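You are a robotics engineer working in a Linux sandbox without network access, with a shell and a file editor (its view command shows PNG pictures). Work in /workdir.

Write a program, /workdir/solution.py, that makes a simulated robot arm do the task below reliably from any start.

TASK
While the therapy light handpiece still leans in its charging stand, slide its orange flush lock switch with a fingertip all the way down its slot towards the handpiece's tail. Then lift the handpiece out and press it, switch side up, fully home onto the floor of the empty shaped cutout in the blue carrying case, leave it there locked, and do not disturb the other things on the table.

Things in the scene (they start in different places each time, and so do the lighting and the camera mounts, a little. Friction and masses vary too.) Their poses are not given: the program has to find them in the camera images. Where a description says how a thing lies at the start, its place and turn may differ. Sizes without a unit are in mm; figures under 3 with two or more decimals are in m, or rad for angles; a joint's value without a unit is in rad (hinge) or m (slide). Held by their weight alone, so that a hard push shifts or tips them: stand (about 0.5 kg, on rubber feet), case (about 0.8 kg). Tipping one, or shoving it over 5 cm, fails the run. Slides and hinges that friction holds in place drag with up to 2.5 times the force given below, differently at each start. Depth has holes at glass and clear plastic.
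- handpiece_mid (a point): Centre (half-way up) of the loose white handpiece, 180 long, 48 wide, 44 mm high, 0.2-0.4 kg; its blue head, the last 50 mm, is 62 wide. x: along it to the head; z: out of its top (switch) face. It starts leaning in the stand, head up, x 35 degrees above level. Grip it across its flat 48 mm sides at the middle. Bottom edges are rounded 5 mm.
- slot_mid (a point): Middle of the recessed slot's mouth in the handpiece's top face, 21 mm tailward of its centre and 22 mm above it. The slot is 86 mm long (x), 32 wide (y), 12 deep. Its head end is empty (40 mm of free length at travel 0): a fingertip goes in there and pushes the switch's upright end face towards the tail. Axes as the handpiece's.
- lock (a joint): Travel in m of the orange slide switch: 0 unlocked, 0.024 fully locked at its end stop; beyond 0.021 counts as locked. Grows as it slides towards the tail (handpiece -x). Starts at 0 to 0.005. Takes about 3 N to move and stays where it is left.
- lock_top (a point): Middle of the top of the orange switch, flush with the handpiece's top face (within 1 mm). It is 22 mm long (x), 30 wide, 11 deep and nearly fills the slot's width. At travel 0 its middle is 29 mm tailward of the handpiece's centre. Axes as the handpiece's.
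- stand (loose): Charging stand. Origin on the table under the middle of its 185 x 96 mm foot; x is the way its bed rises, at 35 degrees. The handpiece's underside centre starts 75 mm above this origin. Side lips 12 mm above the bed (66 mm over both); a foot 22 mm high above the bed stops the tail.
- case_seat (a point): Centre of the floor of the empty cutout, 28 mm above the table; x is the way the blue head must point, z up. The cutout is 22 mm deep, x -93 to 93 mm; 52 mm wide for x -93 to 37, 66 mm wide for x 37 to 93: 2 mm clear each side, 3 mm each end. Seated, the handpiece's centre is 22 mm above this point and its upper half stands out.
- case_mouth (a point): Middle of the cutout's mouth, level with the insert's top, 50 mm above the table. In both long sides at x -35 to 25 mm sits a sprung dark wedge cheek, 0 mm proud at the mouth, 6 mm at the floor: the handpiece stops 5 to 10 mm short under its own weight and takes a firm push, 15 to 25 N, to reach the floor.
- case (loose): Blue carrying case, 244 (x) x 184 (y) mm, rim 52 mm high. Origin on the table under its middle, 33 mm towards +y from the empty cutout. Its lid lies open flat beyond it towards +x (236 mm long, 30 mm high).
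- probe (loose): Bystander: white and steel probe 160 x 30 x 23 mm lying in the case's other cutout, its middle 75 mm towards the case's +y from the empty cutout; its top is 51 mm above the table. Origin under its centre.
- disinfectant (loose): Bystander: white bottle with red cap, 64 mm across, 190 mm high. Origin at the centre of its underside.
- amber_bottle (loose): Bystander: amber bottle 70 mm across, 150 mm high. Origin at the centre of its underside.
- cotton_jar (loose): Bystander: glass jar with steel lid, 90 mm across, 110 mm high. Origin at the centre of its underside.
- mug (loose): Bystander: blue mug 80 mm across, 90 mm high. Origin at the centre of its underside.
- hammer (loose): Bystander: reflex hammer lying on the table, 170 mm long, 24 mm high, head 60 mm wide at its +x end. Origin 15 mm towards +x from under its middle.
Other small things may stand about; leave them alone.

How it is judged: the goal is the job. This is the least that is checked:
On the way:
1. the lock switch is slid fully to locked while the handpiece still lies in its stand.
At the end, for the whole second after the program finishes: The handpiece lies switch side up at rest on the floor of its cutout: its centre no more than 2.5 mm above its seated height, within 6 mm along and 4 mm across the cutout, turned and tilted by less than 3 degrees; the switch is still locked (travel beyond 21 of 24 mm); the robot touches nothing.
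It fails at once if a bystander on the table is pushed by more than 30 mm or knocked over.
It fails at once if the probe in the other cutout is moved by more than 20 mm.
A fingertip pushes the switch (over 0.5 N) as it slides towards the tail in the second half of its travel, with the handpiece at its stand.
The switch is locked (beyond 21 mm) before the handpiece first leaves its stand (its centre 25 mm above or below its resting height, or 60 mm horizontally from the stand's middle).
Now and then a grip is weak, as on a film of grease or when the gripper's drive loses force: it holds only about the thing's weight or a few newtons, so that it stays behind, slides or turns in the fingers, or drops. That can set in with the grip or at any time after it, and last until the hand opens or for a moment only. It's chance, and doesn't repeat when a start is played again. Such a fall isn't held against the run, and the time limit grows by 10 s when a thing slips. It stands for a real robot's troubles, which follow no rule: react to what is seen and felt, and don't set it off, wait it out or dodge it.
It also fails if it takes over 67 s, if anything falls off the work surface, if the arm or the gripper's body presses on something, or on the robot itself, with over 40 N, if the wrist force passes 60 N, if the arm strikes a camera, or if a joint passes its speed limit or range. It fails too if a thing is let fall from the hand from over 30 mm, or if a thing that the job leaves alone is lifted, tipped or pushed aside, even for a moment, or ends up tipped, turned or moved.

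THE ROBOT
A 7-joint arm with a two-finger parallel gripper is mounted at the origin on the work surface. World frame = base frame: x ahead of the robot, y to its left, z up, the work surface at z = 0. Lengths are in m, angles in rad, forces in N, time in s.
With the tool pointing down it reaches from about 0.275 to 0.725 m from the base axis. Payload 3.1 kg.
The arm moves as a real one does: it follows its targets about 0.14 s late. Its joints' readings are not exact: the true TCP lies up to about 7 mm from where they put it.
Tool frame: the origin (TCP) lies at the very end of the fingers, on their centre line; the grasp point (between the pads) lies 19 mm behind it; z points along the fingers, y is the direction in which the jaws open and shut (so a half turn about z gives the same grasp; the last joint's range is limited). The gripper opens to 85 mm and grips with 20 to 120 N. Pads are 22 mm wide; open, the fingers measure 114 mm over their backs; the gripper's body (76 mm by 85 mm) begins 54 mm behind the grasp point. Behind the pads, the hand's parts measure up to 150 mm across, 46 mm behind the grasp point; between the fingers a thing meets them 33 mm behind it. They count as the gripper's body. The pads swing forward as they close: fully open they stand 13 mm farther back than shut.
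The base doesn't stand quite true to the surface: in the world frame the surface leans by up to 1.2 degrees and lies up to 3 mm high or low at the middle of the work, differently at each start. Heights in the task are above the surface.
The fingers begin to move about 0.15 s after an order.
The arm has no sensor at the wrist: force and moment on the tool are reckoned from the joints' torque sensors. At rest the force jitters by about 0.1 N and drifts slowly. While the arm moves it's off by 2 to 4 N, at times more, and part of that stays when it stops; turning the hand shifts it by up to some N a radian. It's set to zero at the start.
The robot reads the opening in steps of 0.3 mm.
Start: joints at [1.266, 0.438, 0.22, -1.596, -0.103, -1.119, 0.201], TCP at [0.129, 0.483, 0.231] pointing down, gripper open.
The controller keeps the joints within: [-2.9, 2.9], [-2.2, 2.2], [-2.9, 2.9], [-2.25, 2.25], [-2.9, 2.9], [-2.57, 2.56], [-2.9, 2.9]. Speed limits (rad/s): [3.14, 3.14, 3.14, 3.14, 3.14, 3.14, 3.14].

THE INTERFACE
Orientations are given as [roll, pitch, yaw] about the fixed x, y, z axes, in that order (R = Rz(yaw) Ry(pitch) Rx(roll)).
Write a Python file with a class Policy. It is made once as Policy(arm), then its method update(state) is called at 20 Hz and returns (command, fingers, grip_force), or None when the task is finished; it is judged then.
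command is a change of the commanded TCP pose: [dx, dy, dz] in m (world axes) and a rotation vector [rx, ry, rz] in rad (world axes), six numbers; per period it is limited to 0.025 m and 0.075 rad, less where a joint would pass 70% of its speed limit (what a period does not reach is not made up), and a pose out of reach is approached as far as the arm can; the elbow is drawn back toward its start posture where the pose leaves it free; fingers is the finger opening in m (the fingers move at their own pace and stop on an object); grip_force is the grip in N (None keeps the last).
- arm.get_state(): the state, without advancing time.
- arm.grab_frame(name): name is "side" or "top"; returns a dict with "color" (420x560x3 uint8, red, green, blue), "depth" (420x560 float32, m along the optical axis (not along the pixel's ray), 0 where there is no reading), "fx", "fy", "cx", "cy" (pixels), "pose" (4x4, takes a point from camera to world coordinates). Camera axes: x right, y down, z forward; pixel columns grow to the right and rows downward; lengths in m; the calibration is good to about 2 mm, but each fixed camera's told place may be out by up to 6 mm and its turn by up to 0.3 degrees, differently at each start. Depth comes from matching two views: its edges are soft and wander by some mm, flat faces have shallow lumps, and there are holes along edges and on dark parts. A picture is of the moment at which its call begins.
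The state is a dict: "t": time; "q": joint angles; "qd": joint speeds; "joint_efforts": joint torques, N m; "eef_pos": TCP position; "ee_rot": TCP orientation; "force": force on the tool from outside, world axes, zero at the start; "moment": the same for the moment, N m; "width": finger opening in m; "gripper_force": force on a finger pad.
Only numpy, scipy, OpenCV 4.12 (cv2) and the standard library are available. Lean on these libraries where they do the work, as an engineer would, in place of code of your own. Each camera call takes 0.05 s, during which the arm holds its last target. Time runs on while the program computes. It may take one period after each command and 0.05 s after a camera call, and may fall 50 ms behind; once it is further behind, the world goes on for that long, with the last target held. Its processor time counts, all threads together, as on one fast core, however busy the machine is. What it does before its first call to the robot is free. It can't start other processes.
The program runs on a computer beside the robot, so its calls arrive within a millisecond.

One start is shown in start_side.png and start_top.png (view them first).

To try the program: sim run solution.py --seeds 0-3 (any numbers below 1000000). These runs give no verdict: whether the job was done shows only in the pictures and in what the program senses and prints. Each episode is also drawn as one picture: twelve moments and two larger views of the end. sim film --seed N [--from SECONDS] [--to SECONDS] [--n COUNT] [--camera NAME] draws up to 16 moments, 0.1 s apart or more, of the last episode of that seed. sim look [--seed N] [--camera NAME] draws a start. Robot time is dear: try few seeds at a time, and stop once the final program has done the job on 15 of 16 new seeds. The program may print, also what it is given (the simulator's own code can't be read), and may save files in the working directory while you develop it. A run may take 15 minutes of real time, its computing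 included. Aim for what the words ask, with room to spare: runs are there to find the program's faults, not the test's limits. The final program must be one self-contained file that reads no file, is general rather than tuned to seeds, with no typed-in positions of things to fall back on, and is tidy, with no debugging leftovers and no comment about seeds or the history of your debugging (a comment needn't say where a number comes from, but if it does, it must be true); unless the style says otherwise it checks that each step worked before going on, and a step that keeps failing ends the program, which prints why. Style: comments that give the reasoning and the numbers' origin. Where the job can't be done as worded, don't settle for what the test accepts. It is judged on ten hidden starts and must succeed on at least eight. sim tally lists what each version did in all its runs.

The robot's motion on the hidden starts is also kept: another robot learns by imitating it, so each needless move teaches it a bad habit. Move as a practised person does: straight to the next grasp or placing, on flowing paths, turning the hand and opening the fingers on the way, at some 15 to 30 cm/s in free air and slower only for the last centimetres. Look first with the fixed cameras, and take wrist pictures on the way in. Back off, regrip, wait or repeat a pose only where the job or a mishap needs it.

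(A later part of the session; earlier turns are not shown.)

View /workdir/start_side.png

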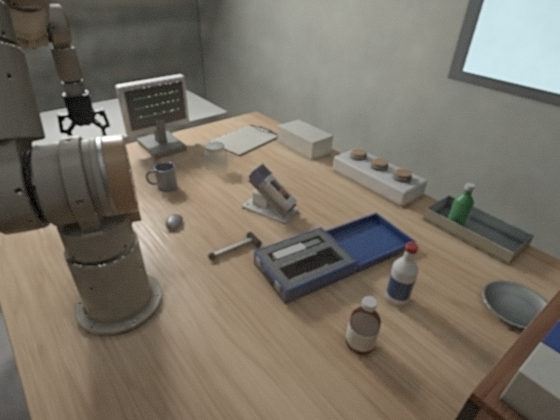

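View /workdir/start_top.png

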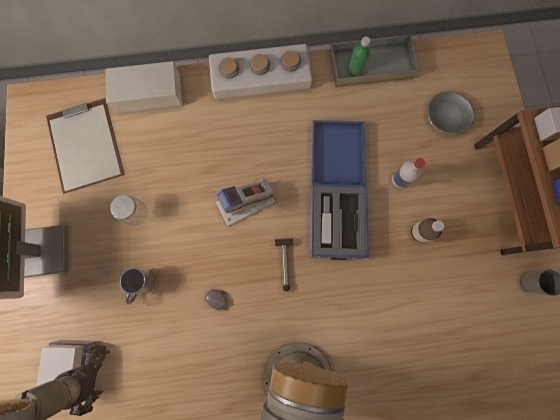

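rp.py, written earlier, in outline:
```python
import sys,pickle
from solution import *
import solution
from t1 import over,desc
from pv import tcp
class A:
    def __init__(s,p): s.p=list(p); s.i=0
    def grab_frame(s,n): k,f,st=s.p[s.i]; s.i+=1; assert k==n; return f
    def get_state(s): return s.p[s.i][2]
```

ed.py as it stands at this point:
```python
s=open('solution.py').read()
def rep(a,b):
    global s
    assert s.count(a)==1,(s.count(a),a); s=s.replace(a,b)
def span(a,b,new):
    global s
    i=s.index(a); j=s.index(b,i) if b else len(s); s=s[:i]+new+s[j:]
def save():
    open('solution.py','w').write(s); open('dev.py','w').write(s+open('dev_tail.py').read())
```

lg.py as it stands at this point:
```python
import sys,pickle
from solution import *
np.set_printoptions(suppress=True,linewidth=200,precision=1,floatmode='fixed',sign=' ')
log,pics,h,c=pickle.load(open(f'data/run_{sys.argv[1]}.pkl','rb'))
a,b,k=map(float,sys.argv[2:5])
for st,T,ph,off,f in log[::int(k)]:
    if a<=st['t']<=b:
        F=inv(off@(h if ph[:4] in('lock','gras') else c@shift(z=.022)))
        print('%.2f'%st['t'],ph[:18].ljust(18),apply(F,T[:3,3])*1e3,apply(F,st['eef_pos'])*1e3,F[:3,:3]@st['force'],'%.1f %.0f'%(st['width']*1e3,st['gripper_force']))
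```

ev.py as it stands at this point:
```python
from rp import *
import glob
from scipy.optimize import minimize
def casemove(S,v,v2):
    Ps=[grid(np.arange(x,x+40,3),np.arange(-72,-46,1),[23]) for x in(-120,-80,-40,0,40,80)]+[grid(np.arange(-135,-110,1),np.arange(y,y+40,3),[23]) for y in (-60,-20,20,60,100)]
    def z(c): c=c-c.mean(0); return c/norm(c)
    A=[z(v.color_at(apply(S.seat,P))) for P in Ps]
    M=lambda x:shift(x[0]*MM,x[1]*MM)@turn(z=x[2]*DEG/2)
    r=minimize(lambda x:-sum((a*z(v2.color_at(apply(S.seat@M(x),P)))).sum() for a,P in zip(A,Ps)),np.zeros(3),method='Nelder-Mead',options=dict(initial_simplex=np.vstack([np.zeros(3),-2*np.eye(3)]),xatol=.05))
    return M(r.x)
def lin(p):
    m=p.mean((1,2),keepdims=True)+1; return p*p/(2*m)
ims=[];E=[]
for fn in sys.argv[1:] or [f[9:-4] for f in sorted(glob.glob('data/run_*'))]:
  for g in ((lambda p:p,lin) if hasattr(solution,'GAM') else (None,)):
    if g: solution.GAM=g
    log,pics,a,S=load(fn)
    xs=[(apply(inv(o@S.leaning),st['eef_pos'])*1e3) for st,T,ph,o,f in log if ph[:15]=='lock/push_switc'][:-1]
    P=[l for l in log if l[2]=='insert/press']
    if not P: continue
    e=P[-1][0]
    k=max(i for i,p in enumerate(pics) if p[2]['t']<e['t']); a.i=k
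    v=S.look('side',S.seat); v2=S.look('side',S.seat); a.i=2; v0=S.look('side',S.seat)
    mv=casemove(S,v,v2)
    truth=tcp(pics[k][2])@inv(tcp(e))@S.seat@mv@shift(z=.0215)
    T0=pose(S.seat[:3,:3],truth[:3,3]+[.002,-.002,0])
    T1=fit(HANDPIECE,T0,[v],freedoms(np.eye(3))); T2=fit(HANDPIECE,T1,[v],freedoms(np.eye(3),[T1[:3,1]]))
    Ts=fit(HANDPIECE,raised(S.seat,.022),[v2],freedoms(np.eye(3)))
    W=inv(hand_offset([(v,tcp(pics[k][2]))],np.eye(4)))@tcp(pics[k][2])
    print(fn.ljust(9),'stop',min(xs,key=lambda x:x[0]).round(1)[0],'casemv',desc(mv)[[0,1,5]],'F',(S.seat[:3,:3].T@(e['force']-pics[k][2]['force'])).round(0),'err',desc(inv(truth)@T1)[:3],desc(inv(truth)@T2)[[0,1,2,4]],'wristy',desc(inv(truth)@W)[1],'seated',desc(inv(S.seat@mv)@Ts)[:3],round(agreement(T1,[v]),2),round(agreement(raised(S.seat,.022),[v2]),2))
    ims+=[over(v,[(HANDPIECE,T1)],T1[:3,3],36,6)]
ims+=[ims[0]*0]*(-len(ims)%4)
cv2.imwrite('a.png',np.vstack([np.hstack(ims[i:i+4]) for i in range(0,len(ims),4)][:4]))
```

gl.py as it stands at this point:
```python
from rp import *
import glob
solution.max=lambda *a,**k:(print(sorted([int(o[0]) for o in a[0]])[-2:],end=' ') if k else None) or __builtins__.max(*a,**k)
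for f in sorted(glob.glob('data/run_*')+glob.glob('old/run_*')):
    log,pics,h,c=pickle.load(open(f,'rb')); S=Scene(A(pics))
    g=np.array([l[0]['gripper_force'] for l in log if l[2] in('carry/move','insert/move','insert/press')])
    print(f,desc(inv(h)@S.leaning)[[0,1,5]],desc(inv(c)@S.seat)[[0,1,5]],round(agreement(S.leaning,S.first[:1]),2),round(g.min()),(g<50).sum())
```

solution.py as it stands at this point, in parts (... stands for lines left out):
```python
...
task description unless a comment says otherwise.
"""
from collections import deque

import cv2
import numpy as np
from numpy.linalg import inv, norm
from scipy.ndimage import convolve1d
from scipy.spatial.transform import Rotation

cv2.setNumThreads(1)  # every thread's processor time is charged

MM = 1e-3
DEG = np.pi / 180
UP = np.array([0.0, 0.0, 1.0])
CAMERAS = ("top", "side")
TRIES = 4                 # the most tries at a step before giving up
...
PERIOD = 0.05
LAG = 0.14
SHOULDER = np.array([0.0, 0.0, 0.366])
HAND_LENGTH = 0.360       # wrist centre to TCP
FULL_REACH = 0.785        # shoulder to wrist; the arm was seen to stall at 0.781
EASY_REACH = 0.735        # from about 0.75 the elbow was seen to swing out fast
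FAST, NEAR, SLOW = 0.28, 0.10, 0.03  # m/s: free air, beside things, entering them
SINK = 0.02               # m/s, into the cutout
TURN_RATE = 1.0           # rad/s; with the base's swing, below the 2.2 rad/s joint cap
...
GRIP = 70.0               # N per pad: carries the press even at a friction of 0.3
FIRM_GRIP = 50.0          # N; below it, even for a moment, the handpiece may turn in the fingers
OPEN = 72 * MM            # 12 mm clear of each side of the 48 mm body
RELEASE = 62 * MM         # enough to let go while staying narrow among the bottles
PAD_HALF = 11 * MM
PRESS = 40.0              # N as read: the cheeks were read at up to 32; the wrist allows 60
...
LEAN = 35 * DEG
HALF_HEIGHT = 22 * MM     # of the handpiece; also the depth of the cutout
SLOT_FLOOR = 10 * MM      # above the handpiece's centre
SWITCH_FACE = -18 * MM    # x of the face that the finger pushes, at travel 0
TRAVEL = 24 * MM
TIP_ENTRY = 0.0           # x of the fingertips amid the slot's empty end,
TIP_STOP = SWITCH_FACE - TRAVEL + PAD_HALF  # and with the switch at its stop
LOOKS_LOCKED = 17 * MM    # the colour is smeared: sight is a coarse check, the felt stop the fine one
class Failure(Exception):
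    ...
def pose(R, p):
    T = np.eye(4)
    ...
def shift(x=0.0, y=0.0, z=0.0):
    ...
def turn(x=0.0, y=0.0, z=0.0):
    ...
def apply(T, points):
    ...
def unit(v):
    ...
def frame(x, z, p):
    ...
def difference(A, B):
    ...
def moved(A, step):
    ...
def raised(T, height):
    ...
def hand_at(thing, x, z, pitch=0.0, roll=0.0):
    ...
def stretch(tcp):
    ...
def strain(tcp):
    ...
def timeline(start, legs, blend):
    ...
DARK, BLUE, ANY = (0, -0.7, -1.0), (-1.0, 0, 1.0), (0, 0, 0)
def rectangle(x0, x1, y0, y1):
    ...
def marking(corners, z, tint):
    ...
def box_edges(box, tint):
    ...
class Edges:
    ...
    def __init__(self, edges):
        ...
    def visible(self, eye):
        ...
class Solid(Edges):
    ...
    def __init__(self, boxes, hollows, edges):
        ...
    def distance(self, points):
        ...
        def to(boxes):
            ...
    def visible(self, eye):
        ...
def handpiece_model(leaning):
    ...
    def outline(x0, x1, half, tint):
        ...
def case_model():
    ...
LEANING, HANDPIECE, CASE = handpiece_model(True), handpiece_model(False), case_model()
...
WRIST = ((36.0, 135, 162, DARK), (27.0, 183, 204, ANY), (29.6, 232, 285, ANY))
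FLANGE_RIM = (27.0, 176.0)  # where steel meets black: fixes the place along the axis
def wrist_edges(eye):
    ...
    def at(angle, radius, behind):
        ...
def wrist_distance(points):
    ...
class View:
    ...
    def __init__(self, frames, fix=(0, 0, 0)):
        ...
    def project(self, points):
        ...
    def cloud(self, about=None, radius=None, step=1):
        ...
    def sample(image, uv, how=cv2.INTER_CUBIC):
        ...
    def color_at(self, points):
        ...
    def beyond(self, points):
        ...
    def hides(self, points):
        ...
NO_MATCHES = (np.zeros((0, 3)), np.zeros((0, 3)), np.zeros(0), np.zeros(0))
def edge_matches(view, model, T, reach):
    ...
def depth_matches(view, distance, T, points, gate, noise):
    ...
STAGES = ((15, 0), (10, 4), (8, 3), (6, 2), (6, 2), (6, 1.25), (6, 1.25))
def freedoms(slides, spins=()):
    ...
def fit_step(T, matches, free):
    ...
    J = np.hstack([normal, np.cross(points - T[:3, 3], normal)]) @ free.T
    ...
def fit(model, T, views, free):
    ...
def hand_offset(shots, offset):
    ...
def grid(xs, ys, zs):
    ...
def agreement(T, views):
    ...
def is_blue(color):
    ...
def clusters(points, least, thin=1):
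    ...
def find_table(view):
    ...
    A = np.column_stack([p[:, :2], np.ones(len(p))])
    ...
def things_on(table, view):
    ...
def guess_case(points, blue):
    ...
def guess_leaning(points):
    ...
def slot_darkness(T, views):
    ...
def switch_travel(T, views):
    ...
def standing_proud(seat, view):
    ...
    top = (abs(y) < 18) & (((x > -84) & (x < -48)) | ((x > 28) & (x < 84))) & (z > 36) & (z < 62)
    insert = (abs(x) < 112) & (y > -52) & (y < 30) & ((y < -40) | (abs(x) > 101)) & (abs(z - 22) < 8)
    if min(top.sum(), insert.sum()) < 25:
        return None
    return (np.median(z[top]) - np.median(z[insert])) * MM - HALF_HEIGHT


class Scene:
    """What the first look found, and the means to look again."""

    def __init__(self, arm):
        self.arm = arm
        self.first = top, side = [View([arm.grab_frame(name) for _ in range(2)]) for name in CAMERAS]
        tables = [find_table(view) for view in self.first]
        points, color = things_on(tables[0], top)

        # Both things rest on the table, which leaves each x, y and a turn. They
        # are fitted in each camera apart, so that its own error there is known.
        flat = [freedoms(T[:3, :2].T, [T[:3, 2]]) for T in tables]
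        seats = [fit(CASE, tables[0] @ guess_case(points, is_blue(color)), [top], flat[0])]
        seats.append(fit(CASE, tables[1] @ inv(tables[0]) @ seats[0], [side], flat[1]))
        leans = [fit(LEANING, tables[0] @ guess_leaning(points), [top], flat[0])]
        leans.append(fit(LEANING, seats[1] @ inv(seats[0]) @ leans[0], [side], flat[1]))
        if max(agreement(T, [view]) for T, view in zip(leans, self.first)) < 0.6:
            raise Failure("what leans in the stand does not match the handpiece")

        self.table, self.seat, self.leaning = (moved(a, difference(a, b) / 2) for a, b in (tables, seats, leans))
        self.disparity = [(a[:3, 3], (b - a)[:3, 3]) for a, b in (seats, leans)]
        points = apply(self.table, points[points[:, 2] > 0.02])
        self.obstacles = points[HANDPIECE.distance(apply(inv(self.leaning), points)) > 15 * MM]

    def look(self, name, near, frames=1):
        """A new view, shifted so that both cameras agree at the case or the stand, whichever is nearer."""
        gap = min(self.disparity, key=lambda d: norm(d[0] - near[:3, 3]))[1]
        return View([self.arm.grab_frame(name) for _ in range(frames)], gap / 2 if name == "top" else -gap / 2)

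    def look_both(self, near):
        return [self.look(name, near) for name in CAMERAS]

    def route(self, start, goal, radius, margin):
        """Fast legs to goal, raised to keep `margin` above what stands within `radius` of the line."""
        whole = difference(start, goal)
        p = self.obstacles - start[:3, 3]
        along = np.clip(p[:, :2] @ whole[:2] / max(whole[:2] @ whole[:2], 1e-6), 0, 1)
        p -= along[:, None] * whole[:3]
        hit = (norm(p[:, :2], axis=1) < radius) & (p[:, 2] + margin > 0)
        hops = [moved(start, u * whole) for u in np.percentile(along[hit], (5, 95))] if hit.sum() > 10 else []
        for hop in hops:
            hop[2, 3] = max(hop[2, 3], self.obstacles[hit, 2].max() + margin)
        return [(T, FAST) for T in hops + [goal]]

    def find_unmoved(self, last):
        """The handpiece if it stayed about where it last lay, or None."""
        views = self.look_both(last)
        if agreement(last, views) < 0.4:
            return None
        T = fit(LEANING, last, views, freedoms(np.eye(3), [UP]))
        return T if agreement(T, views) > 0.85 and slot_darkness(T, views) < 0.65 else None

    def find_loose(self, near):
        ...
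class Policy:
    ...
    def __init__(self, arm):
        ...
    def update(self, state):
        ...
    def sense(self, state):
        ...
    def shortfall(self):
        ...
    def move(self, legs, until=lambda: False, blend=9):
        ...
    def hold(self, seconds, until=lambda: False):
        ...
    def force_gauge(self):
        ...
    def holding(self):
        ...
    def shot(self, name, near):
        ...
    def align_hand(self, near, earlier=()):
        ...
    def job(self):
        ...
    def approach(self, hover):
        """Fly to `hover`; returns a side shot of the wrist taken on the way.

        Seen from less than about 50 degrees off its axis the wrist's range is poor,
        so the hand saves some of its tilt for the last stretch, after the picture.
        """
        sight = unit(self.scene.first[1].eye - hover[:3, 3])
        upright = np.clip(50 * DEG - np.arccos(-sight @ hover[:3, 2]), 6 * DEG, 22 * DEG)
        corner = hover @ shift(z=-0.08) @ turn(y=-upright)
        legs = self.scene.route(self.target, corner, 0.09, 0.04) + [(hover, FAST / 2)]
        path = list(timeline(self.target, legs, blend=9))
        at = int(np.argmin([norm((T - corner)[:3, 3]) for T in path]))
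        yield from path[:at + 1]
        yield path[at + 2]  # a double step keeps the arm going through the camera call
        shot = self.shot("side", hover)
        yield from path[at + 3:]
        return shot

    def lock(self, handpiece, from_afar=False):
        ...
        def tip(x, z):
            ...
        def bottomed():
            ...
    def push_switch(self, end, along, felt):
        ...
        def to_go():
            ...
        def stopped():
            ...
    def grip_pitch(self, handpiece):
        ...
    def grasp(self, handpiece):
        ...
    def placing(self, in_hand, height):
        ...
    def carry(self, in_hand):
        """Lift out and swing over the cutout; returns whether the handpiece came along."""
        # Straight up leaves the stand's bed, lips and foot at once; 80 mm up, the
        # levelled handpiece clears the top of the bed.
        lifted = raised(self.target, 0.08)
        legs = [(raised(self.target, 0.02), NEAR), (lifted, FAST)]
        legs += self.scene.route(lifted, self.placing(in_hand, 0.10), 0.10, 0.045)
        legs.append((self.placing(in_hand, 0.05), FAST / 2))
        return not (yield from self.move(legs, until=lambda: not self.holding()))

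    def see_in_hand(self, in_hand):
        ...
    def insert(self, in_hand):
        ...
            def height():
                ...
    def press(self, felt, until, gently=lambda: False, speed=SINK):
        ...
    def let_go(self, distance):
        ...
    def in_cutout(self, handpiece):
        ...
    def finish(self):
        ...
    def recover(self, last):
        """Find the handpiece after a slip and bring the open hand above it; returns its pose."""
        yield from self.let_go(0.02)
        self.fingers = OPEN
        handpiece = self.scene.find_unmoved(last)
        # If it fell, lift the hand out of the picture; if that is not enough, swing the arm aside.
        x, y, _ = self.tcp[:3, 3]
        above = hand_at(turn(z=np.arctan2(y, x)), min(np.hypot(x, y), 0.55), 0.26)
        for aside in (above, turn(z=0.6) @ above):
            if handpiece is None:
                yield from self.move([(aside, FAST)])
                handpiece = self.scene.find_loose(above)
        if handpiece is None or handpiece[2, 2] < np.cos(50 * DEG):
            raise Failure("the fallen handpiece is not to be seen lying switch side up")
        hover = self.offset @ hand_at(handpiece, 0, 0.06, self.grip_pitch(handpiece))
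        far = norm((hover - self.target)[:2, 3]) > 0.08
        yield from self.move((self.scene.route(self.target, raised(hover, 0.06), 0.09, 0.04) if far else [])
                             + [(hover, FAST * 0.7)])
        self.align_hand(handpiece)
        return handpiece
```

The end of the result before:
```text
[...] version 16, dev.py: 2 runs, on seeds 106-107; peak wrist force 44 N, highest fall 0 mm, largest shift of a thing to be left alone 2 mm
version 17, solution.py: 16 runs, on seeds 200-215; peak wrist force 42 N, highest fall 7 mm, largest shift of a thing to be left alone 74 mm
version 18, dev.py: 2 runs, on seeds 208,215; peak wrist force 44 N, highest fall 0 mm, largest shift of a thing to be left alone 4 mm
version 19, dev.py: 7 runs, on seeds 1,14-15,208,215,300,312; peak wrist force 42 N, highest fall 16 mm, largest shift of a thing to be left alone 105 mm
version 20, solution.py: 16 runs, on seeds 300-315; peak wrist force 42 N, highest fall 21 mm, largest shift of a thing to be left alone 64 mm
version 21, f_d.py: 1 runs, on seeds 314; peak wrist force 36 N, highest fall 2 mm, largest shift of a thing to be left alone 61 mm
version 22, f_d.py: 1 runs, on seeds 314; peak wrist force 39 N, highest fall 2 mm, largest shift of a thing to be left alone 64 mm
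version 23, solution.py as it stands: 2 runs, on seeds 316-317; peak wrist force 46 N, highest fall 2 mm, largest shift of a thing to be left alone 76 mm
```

```bash
cd /workdir; sim tally --help; python3 - <<'E'
from rp import *
import glob
ims=[]
for f in ['data/run_439_-266.pkl','old/run_432_-203.pkl','old/run_450_-238.pkl']:
    log,pics,h,c=pickle.load(open(f,'rb'))
    s=[p[1]['color'] for p in pics if p[0]=='side']; t=[p[1]['color'] for p in pics if p[0]=='top']
    ims.append(np.hstack([s[0],s[-1],t[0],t[-1]])[...,::-1])
cv2.imwrite('a.png',np.vstack(ims))
E
```

View /workdir/a.png

```text
usage: sim tally [-h] [program]

positional arguments:
  program

options:
  -h, --help  show this help message and exit
```

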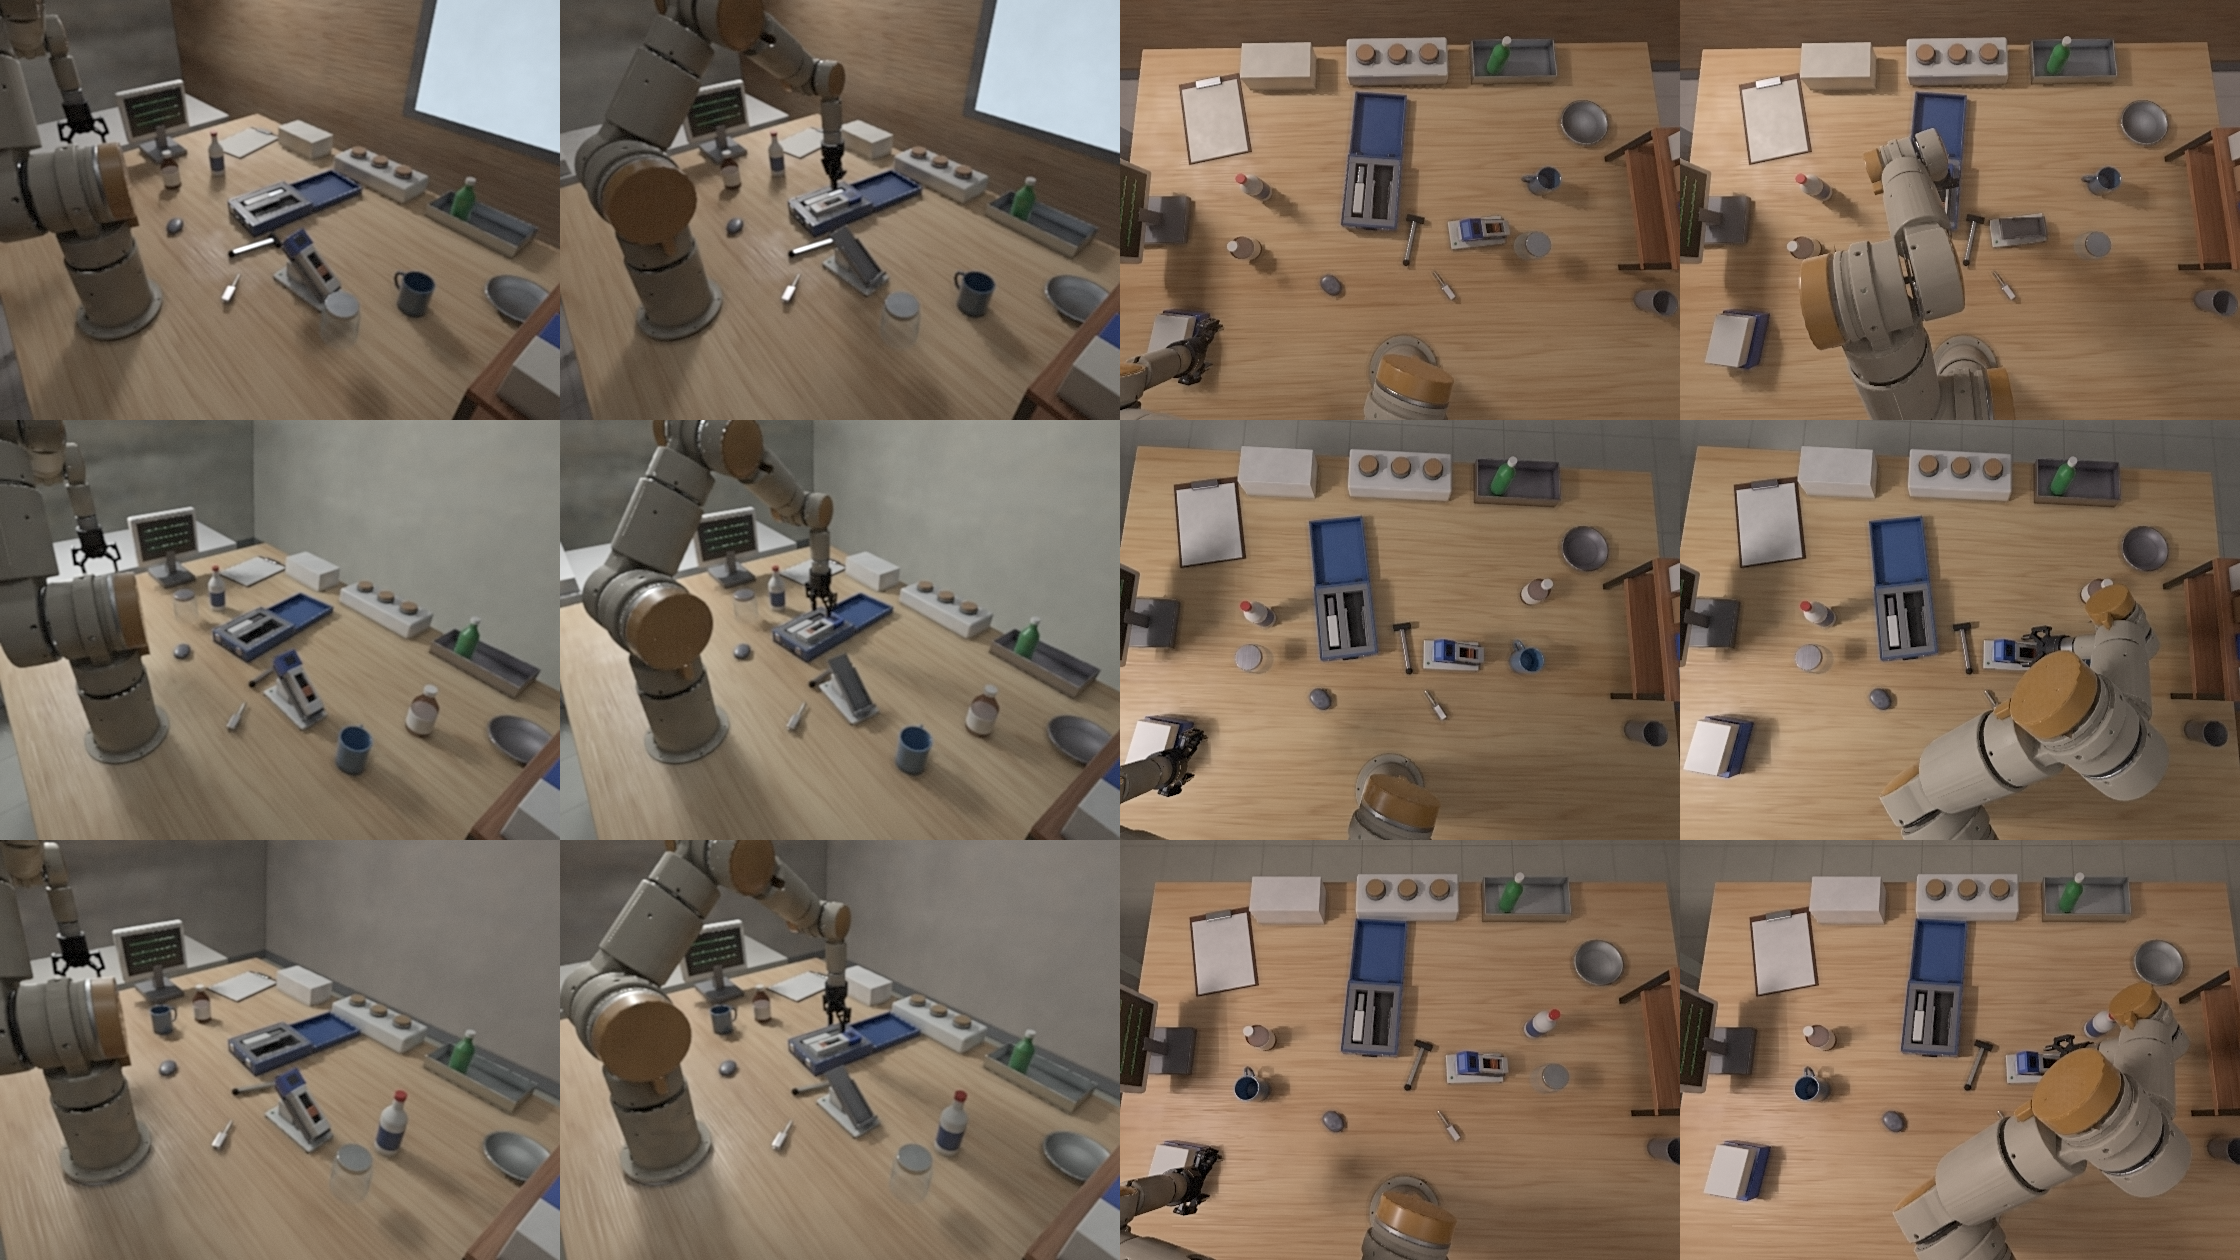

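```bash
cd /workdir; python3 - <<'E'
from ed import *
rep("from scipy.ndimage import convolve1d","from scipy.ndimage import convolve1d, maximum_filter")
rep("""        self.obstacles = points[HANDPIECE.distance(apply(inv(self.leaning), points)) > 15 * MM]
""","""        # Obstacle heights. The handpiece will leave, baring the stand that it now hides:
        # a ramp of its own length, 66 mm wide, with lips 12 mm above its underside.
        others = points[HANDPIECE.distance(apply(inv(self.leaning), points)) > 15 * MM]
        points = np.vstack([others, apply(self.leaning, grid(np.arange(-90, 91, 5), np.arange(-33, 34, 6), [-10]))])
        self.heights = np.zeros((2 * MAP_CELLS + 1,) * 2)
        np.maximum.at(self.heights, map_cells(points), points[:, 2])
""")
rep("class Scene:",'''CELL, MAP_CELLS = 10 * MM, 110  # the height map reaches 1.1 m each way from the base


def map_cells(points):
    return tuple(np.clip(np.round(points[:, :2] / CELL), -MAP_CELLS, MAP_CELLS).astype(int).T + MAP_CELLS)


class Scene:''')
span("    def route(","    def find_unmoved",'''    def route(self, start, goal, in_hand=None):
        """Fast legs to goal on the lowest arch that keeps the hand, and all of what it holds, clear."""
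        # The hand's low parts in the tool frame: the fingertips, and the 150 mm wide knuckles.
        body = np.vstack([grid([0], (-45, 0, 45), [0]), grid((-38, 0, 38), (-75, -38, 0, 38, 75), [-50])])
        if in_hand is not None:  # the tail hangs lowest, and may have to pass over the stand's top
            body = np.vstack([body, apply(in_hand, grid(np.arange(-90, 91, 30), (-31, 0, 31), [-22]))])
        safe = maximum_filter(self.heights, size=7) + 25 * MM  # 30 mm beside things, 25 mm above
        whole, shares = difference(start, goal), np.linspace(0, 1, 25)
        poses = [moved(start, share * whole) for share in shares]
        lifts = np.array([np.max(safe[map_cells(p)] - p[:, 2]) for p in (apply(T, body) for T in poses)])
        lifts[[0, -1]] = 0
        legs, i = [], 0
        while i < len(poses) - 1:  # a taut string over the needed lifts: always take the steepest
            i += 1 + np.argmax((lifts[i + 1:] - lifts[i]) / (shares[i + 1:] - shares[i]))
            legs.append((raised(poses[i], lifts[i]), FAST))
        return legs

''')
rep("corner, 0.09, 0.04)","corner)")
rep("raised(hover, 0.06), 0.09, 0.04)","raised(hover, 0.06))")
rep("self.placing(in_hand, 0.10), 0.10, 0.045)","self.placing(in_hand, 0.10), in_hand)")
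rep("""        # Straight up leaves the stand's bed, lips and foot at once; 80 mm up, the
        # levelled handpiece clears the top of the bed.
""","""        # Straight up leaves the stand's bed, lips and foot at once; 80 mm gives room to turn.
""")
save()
E
cat > rt.py <<'E'
from rp import *
import glob,time
from scipy.spatial import cKDTree
for f in sorted(glob.glob('old/run_*')+glob.glob('data/run_*'))[::2]:
    log,pics,h,c=pickle.load(open(f,'rb')); S=Scene(A(pics)); P=Policy(None); P.scene=S
    g=hand_at(S.leaning,0,.002,P.grip_pitch(S.leaning)); ih=inv(g)@S.leaning; P.target=g; P.holding=lambda:True
    t=time.time(); path=list(P.carry(ih)); t=time.time()-t
    bed=apply(S.leaning,grid(np.arange(-90,91,5),np.arange(-33,34,6),[-10]))
    cl=lambda Ts:round(1e3*min(HANDPIECE.distance(apply(inv(T@ih),bed)).min() for T in Ts if norm((T-g)[:3,3])>.08))
    old=[inv(l[3])@l[1] for l in log if l[2]=='carry/move']
    print(f,'clear',cl(path),'was',cl(old) if old else None,'top',round(max(T[2,3] for T in path),3),len(path),len(old),round(t,3))
E
python3 rt.py; mv data/run_* old/; for s in 314 1 101 14; do sim run dev.py --seeds $s-$s | grep -v -e drawn -e '1 run'; done; sim tally | tail -1
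```

```text
data/run_439_-266.pkl clear 26 was -19 top 0.217 61 61 0.007
data/run_638_251.pkl clear 65 was 65 top 0.166 69 69 0.008
old/run_450_-238.pkl clear 26 was -18 top 0.218 59 59 0.007
old/run_468_-254.pkl clear 25 was -19 top 0.222 56 57 0.007
old/run_509_199.pkl clear 62 was 62 top 0.171 61 61 0.005
old/run_526_216.pkl clear 66 was 63 top 0.172 59 59 0.008
old/run_52_-21.pkl clear 36 was -2 top 0.217 56 55 0.008
old/run_539_-257.pkl clear 38 was 14 top 0.201 59 59 0.008
old/run_544_158.pkl clear 63 was 62 top 0.17 59 59 0.007
old/run_552_-291.pkl clear 39 was 9 top 0.202 56 57 0.007
old/run_564_168.pkl clear 62 was 62 top 0.167 54 54 0.004
old/run_581_-261.pkl clear 27 was -19 top 0.222 67 68 0.008
old/run_590_-154.pkl clear 27 was -19 top 0.225 69 70 0.008
old/run_60_13.pkl clear 62 was 67 top 0.173 55 55 0.007
old/run_620_-119.pkl clear 27 was -19 top 0.226 66 67 0.007
old/run_626_313.pkl clear 63 was 63 top 0.172 70 70 0.007
old/run_649_241.pkl clear 63 was 62 top 0.175 66 66 0.009
seed 314: ran (17.2 s, 0.05 s of it while the program computed)
  peaks (forces smoothed over 0.04 s; joint_speed as a share of its limit): {'wrist_N': 39.26, 'joint_speed': 0.54}
  printed:
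    t 4.6 offset [1.5, 0.9, -0.7]
    travel [None, np.float64(0.02182797350753244)]
    t 12.0 inhand [-0.2, -0.0, 2.9, -180.0, 0.0, 0.0] [6.1, 1.6, 1.4, 0.0, 0.0, -0.0]
    proud -0.0012289390774447122
    Done: the handpiece is locked and seated in its cutout.
    log 439_-266 [438.9, -265.7, 89.3, -0.7, -35.2, 95.6] [575.9, 63.6, 27.0, 0.3, -0.5, -5.3]
seed 1: ran (22.06 s, 0.06 s of it while the program computed)
  peaks (forces smoothed over 0.04 s; joint_speed as a share of its limit): {'wrist_N': 34.05, 'joint_speed': 0.45}
  printed:
    t 5.0 offset [2.4, -1.6, 1.9]
    travel [None, None]
    The handpiece is not where it should be; looking for it.
    t 11.6 offset [4.1, -1.0, 3.2]
    in_cutout [26.5, -458.7, 43.1, 0.0, -35.0, 120.8] case moved [0.0, 0.0, 0.0, 0.0, 0.0, 0.0]
    travel [None, np.float64(0.022563736456482977)]
    t 16.5 inhand [1.0, -0.0, 7.1, 180.0, 18.0, 0.0] [7.9, -0.7, 1.1, -0.0, 0.0, -0.0]
    proud -0.00042467285254941395
    Done: the handpiece is locked and seated in its cutout.
    log 581_-261 [580.6, -260.7, 89.2, 1.1, -35.6, 117.5] [572.6, 199.4, 24.8, 0.0, 1.1, -2.3]
seed 101: ran (17.25 s, 0.05 s of it while the program computed)
  peaks (forces smoothed over 0.04 s; joint_speed as a share of its limit): {'wrist_N': 36.86, 'joint_speed': 0.55}
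  printed:
    t 4.5 offset [1.5, 4.4, -0.4]
    travel [None, None]
    t 11.8 inhand [-0.1, -0.0, 2.9, -180.0, 0.0, 0.0] [5.5, 0.3, 1.3, -0.0, 0.0, 0.0]
    proud -0.0011878248559177539
    Done: the handpiece is locked and seated in its cutout.
    log 450_-238 [449.8, -238.1, 91.9, -1.4, -34.4, 92.3] [608.0, 78.8, 27.1, -0.5, -1.2, -3.3]
seed 14: ran (17.8 s)
  peaks (forces smoothed over 0.04 s; joint_speed as a share of its limit): {'wrist_N': 41.63, 'joint_speed': 0.54}
  printed:
    t 4.7 offset [1.8, -1.1, 0.3]
    travel [None, None]
    t 12.2 inhand [-0.1, -0.0, 2.9, -180.0, 0.0, 0.0] [3.8, 3.3, 1.8, -0.0, 0.0, -0.0]
    proud -0.0030251566648389384
    Done: the handpiece is locked and seated in its cutout.
    log 536_-156 [535.9, -155.6, 92.1, -0.4, -34.3, 114.1] [525.1, 227.5, 23.7, -0.5, -0.5, 5.5]
The program as it stands hasn't run.
```

```bash
cd /workdir; sim tally | tail -3; python3 lg.py 581_-261 8.7 10.6 1
```

```text
version 23, solution.py: 2 runs, on seeds 316-317; peak wrist force 46 N, highest fall 2 mm, largest shift of a thing to be left alone 76 mm
version 24, dev.py: 4 runs, on seeds 1,14,101,314; peak wrist force 42 N, highest fall 0 mm, largest shift of a thing to be left alone 4 mm
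The program as it stands hasn't run.
8.71 grasp/move         [-0.0  0.0 31.4] [ 0.9 -4.1 34.5] [ 1.2 -2.6 -1.2] 72.1 0
8.76 grasp/move         [-0.0  0.0 27.2] [-0.1 -1.6 36.0] [ 1.0 -3.4 -1.5] 72.1 0
8.81 grasp/move         [-0.0 -0.0 22.4] [-1.1  1.5 36.9] [ 1.6 -1.2  0.1] 72.1 0
8.86 grasp/move         [-0.0  0.0 17.5] [-1.1  1.0 35.1] [ 2.1 -2.0  0.9] 72.1 0
8.91 grasp/move         [-0.0  0.0 13.1] [-0.1 -0.3 30.9] [ 1.6 -2.1 -0.3] 72.1 0
8.96 grasp/move         [-0.0  0.0  9.5] [ 0.5 -0.6 26.4] [ 1.5 -2.2 -2.3] 72.1 0
9.01 grasp/move         [-0.0  0.0  7.1] [ 0.6 -0.1 22.0] [ 0.2 -3.2 -1.8] 72.1 0
9.06 grasp/move         [-0.0  0.0  5.9] [  0.5   0.5  17.7] [ 0.3 -3.4 -1.2] 72.1 0
9.11 grasp/move         [-0.0  0.0  5.5] [  0.6   0.8  13.8] [-0.6 -1.9 -0.5] 72.1 0
9.16 grasp/move         [-0.0  0.0  5.4] [  0.8   1.0  10.7] [-0.3 -2.3  0.7] 72.1 0
9.21 grasp              [-0.0  0.0  5.4] [ 0.9  0.8  8.6] [ 0.6 -2.7  0.4] 72.1 0
9.26 grasp/hold         [-0.0  0.0  5.4] [ 0.6  0.8  7.6] [ 0.9 -2.9 -0.2] 72.1 0
9.41 grasp/hold         [-0.0  0.0  5.4] [-0.1  1.0  7.3] [ 1.2 -2.8 -0.3] 66.2 0
9.46 grasp/hold         [-0.0  0.0  5.4] [-0.0  0.8  7.1] [ 0.6 -3.0 -0.5] 59.1 0
9.51 grasp/hold         [-0.0  0.0  5.4] [ 0.1  0.7  6.9] [ 0.8 -3.1 -0.1] 51.7 0
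9.56 carry/move         [  27.2 -462.1   47.5] [  26.7 -463.6   49.3] [ 0.8  4.5  2.6] 45.9 73
9.61 carry/move         [  27.2 -462.1   48.0] [  26.5 -463.7   49.1] [  3.9   1.1  25.0] 45.9 76
9.66 carry/move         [  27.1 -462.1   49.1] [  26.4 -463.7   49.2] [  2.9   2.4  10.8] 45.9 74
9.71 carry/move         [  27.1 -462.1   51.1] [  26.4 -463.7   49.1] [  4.1   1.9  13.8] 45.9 74
9.76 carry/move         [  27.0 -462.1   54.3] [  26.4 -463.5   48.7] [ 3.6  0.7  7.3] 45.9 75
9.81 carry/move         [  26.9 -462.1   58.9] [  26.1 -463.1   48.2] [ 1.6  1.7 -1.1] 47.1 35
9.86 carry/move         [  26.8 -462.1   65.5] [  26.4 -462.7   48.4] [ 0.3  1.5 -1.9] 47.4 17
9.91 carry/move         [  26.7 -462.0   74.0] [  27.0 -462.0   49.9] [ 0.1  2.1 -2.5] 47.7 14
9.96 carry/move         [  26.5 -461.9   84.3] [  26.6 -461.5   53.8] [ 1.5  1.7 -3.7] 47.7 12
10.01 carry/move         [  26.2 -461.3   95.6] [  26.3 -461.7   59.7] [ 2.3  2.4 -2.9] 47.4 7
10.06 carry/move         [  25.9 -459.7  107.1] [  26.1 -462.1   67.7] [ 2.3  2.4 -1.3] 43.7 0
10.11 recover/let_go     [  26.4 -462.5   78.2] [  26.3 -462.2   77.2] [ 1.9  1.6 -0.3] 36.0 0
10.16 recover/let_go/mov [  26.5 -462.5   78.4] [  26.5 -462.0   87.7] [ 2.6  0.8  0.4] 28.0 0
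10.21 recover/let_go/mov [  26.6 -462.7   79.2] [  28.7 -462.2   96.4] [ 3.3  1.2  3.0] 20.0 0
10.26 recover/let_go/mov [  26.9 -463.2   81.1] [  29.6 -461.5   96.4] [ 2.5  1.2  1.9] 12.0 0
10.31 recover/let_go/mov [  27.4 -464.0   84.0] [  29.0 -459.6   90.8] [ 3.2  2.8 -3.2] 17.9 0
10.36 recover/let_go/mov [  27.9 -464.9   87.6] [  28.6 -459.0   88.3] [ 2.3  2.1 -1.1] 25.3 0
10.41 recover/let_go/mov [  28.5 -465.9   91.3] [  28.3 -459.5   87.0] [ 2.4  1.9  0.3] 33.0 0
10.46 recover/let_go/mov [  29.0 -466.7   94.3] [  27.5 -460.7   86.2] [ 3.4  2.8 -1.1] 40.3 0
10.51 recover/let_go/mov [  29.3 -467.2   96.2] [  26.6 -462.3   88.1] [ 3.2  3.7 -0.5] 47.7 0
10.56 recover/let_go/mov [  29.4 -467.4   97.1] [  27.2 -464.2   91.7] [ 2.2  3.1 -0.7] 55.1 0
```

```bash
cd /workdir; sim run solution.py --seeds 400-407 | grep -v drawn; sim tally | tail -1; sim run solution.py --seeds 408-415 | grep -v drawn; sim tally | tail -1; python3 - <<'E'
import cv2,glob,numpy as np
ims=[]
for s in range(400,416):
    im=cv2.imread(glob.glob(f'pics/film_*_{s}.png')[0])[675+100:675+420,600+140:600+560].copy(); cv2.putText(im,str(s),(4,16),0,.6,(0,255,0)); ims.append(im)
cv2.imwrite('b.png',np.vstack([np.hstack(ims[i:i+4]) for i in range(0,16,4)]))
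E
```

View /workdir/b.png

```text
seed 400: ran (17.47 s, 0.07 s of it while the program computed)
  peaks (forces smoothed over 0.04 s; joint_speed as a share of its limit): {'wrist_N': 34.32, 'joint_speed': 0.64}
  printed:
    Done: the handpiece is locked and seated in its cutout.
seed 401: ran (16.37 s, 0.07 s of it while the program computed)
  peaks (forces smoothed over 0.04 s; joint_speed as a share of its limit): {'wrist_N': 38.17, 'joint_speed': 0.26}
  printed:
    Done: the handpiece is locked and seated in its cutout.
seed 402: ran (17.75 s, 0.1 s of it while the program computed)
  peaks (forces smoothed over 0.04 s; joint_speed as a share of its limit): {'wrist_N': 34.59, 'joint_speed': 0.42}
  printed:
    Done: the handpiece is locked and seated in its cutout.
seed 403: ran (18.05 s)
  peaks (forces smoothed over 0.04 s; joint_speed as a share of its limit): {'wrist_N': 35.77, 'joint_speed': 0.43}
  printed:
    Done: the handpiece is locked and seated in its cutout.
seed 404: ran (16.15 s, 0.05 s of it while the program computed)
  peaks (forces smoothed over 0.04 s; joint_speed as a share of its limit): {'wrist_N': 39.1, 'joint_speed': 0.48}
  printed:
    Done: the handpiece is locked and seated in its cutout.
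seed 405: ran (26.62 s, 0.07 s of it while the program computed)
  peaks (forces smoothed over 0.04 s; joint_speed as a share of its limit): {'wrist_N': 38.46, 'joint_speed': 0.67}
  printed:
    The handpiece caught on the cutout's rim; lining it up again.
    The handpiece may not be home (-1 mm); pressing it down.
    Done: the handpiece is locked and seated in its cutout.
seed 406: ran (16.55 s)
  peaks (forces smoothed over 0.04 s; joint_speed as a share of its limit): {'wrist_N': 36.4, 'joint_speed': 0.39}
  printed:
    Done: the handpiece is locked and seated in its cutout.
seed 407: ran (16.39 s, 0.14 s of it while the program computed)
  peaks (forces smoothed over 0.04 s; joint_speed as a share of its limit): {'wrist_N': 41.55, 'joint_speed': 0.37}
  printed:
    Done: the handpiece is locked and seated in its cutout.
8 run
version 25, solution.py as it stands: 8 runs, on seeds 400-407; peak wrist force 42 N, highest fall 0 mm, largest shift of a thing to be left alone 4 mm
seed 408: ran (16.22 s, 0.07 s of it while the program computed)
  peaks (forces smoothed over 0.04 s; joint_speed as a share of its limit): {'wrist_N': 39.42, 'joint_speed': 0.4}
  printed:
    Done: the handpiece is locked and seated in its cutout.
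seed 409: ran (17.46 s, 0.06 s of it while the program computed)
  peaks (forces smoothed over 0.04 s; joint_speed as a share of its limit): {'wrist_N': 43.68, 'joint_speed': 0.38}
  printed:
    Done: the handpiece is locked and seated in its cutout.
seed 410: ran (16.27 s, 0.07 s of it while the program computed)
  peaks (forces smoothed over 0.04 s; joint_speed as a share of its limit): {'wrist_N': 38.25, 'joint_speed': 0.43}
  printed:
    Done: the handpiece is locked and seated in its cutout.
seed 411: ran (17.52 s, 0.07 s of it while the program computed)
  peaks (forces smoothed over 0.04 s; joint_speed as a share of its limit): {'wrist_N': 40.26, 'joint_speed': 0.54}
  printed:
    Done: the handpiece is locked and seated in its cutout.
seed 412: ran (15.7 s)
  peaks (forces smoothed over 0.04 s; joint_speed as a share of its limit): {'wrist_N': 37.47, 'joint_speed': 0.33}
  printed:
    Done: the handpiece is locked and seated in its cutout.
seed 413: ran (17.96 s, 0.06 s of it while the program computed)
  peaks (forces smoothed over 0.04 s; joint_speed as a share of its limit): {'wrist_N': 36.34, 'joint_speed': 0.61}
  printed:
    Done: the handpiece is locked and seated in its cutout.
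seed 414: ran (15.81 s, 0.06 s of it while the program computed)
  peaks (forces smoothed over 0.04 s; joint_speed as a share of its limit): {'wrist_N': 40.06, 'joint_speed': 0.35}
  printed:
    Done: the handpiece is locked and seated in its cutout.
seed 415: ran (16.0 s, 0.05 s of it while the program computed)
  peaks (forces smoothed over 0.04 s; joint_speed as a share of its limit): {'wrist_N': 40.71, 'joint_speed': 0.41}
  printed:
    Done: the handpiece is locked and seated in its cutout.
8 run
version 25, solution.py as it stands: 16 runs, on seeds 400-415; peak wrist force 44 N, highest fall 0 mm, largest shift of a thing to be left alone 5 mm
```

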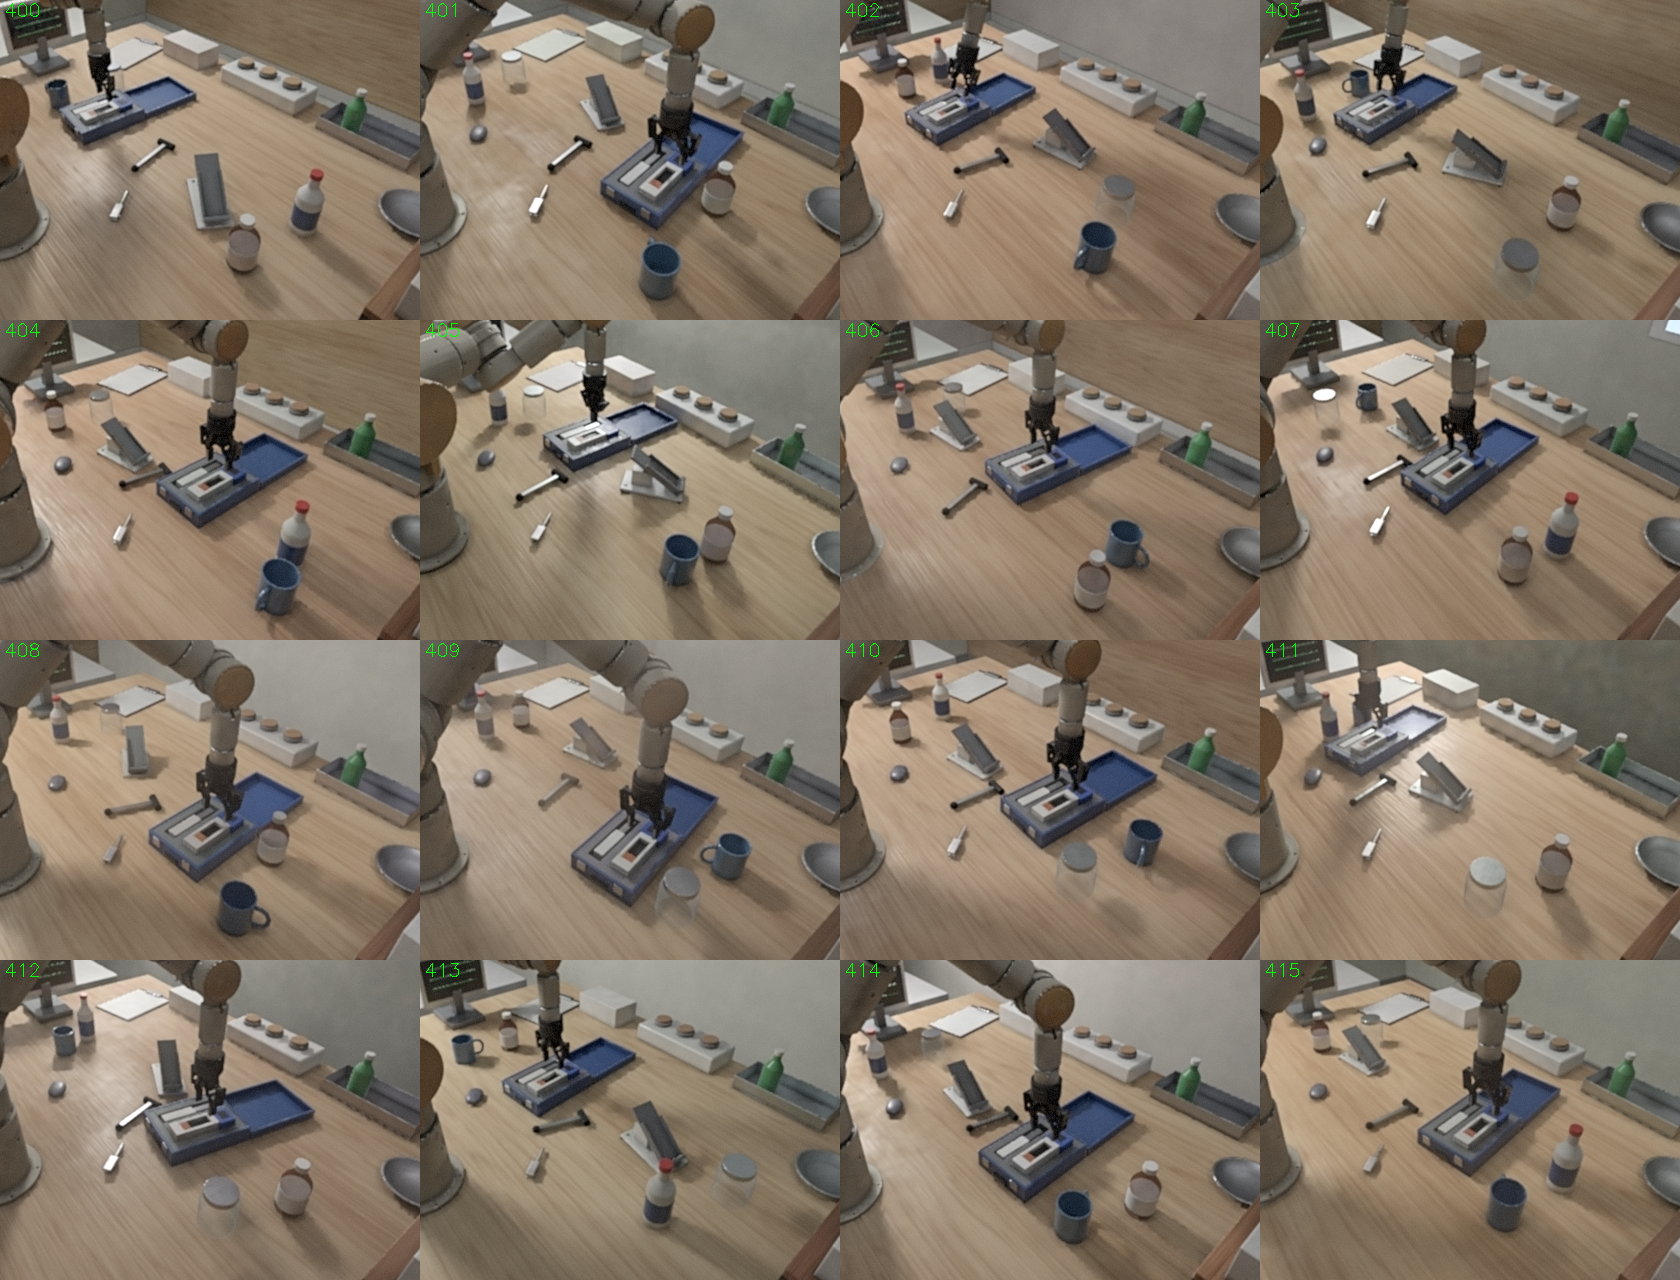

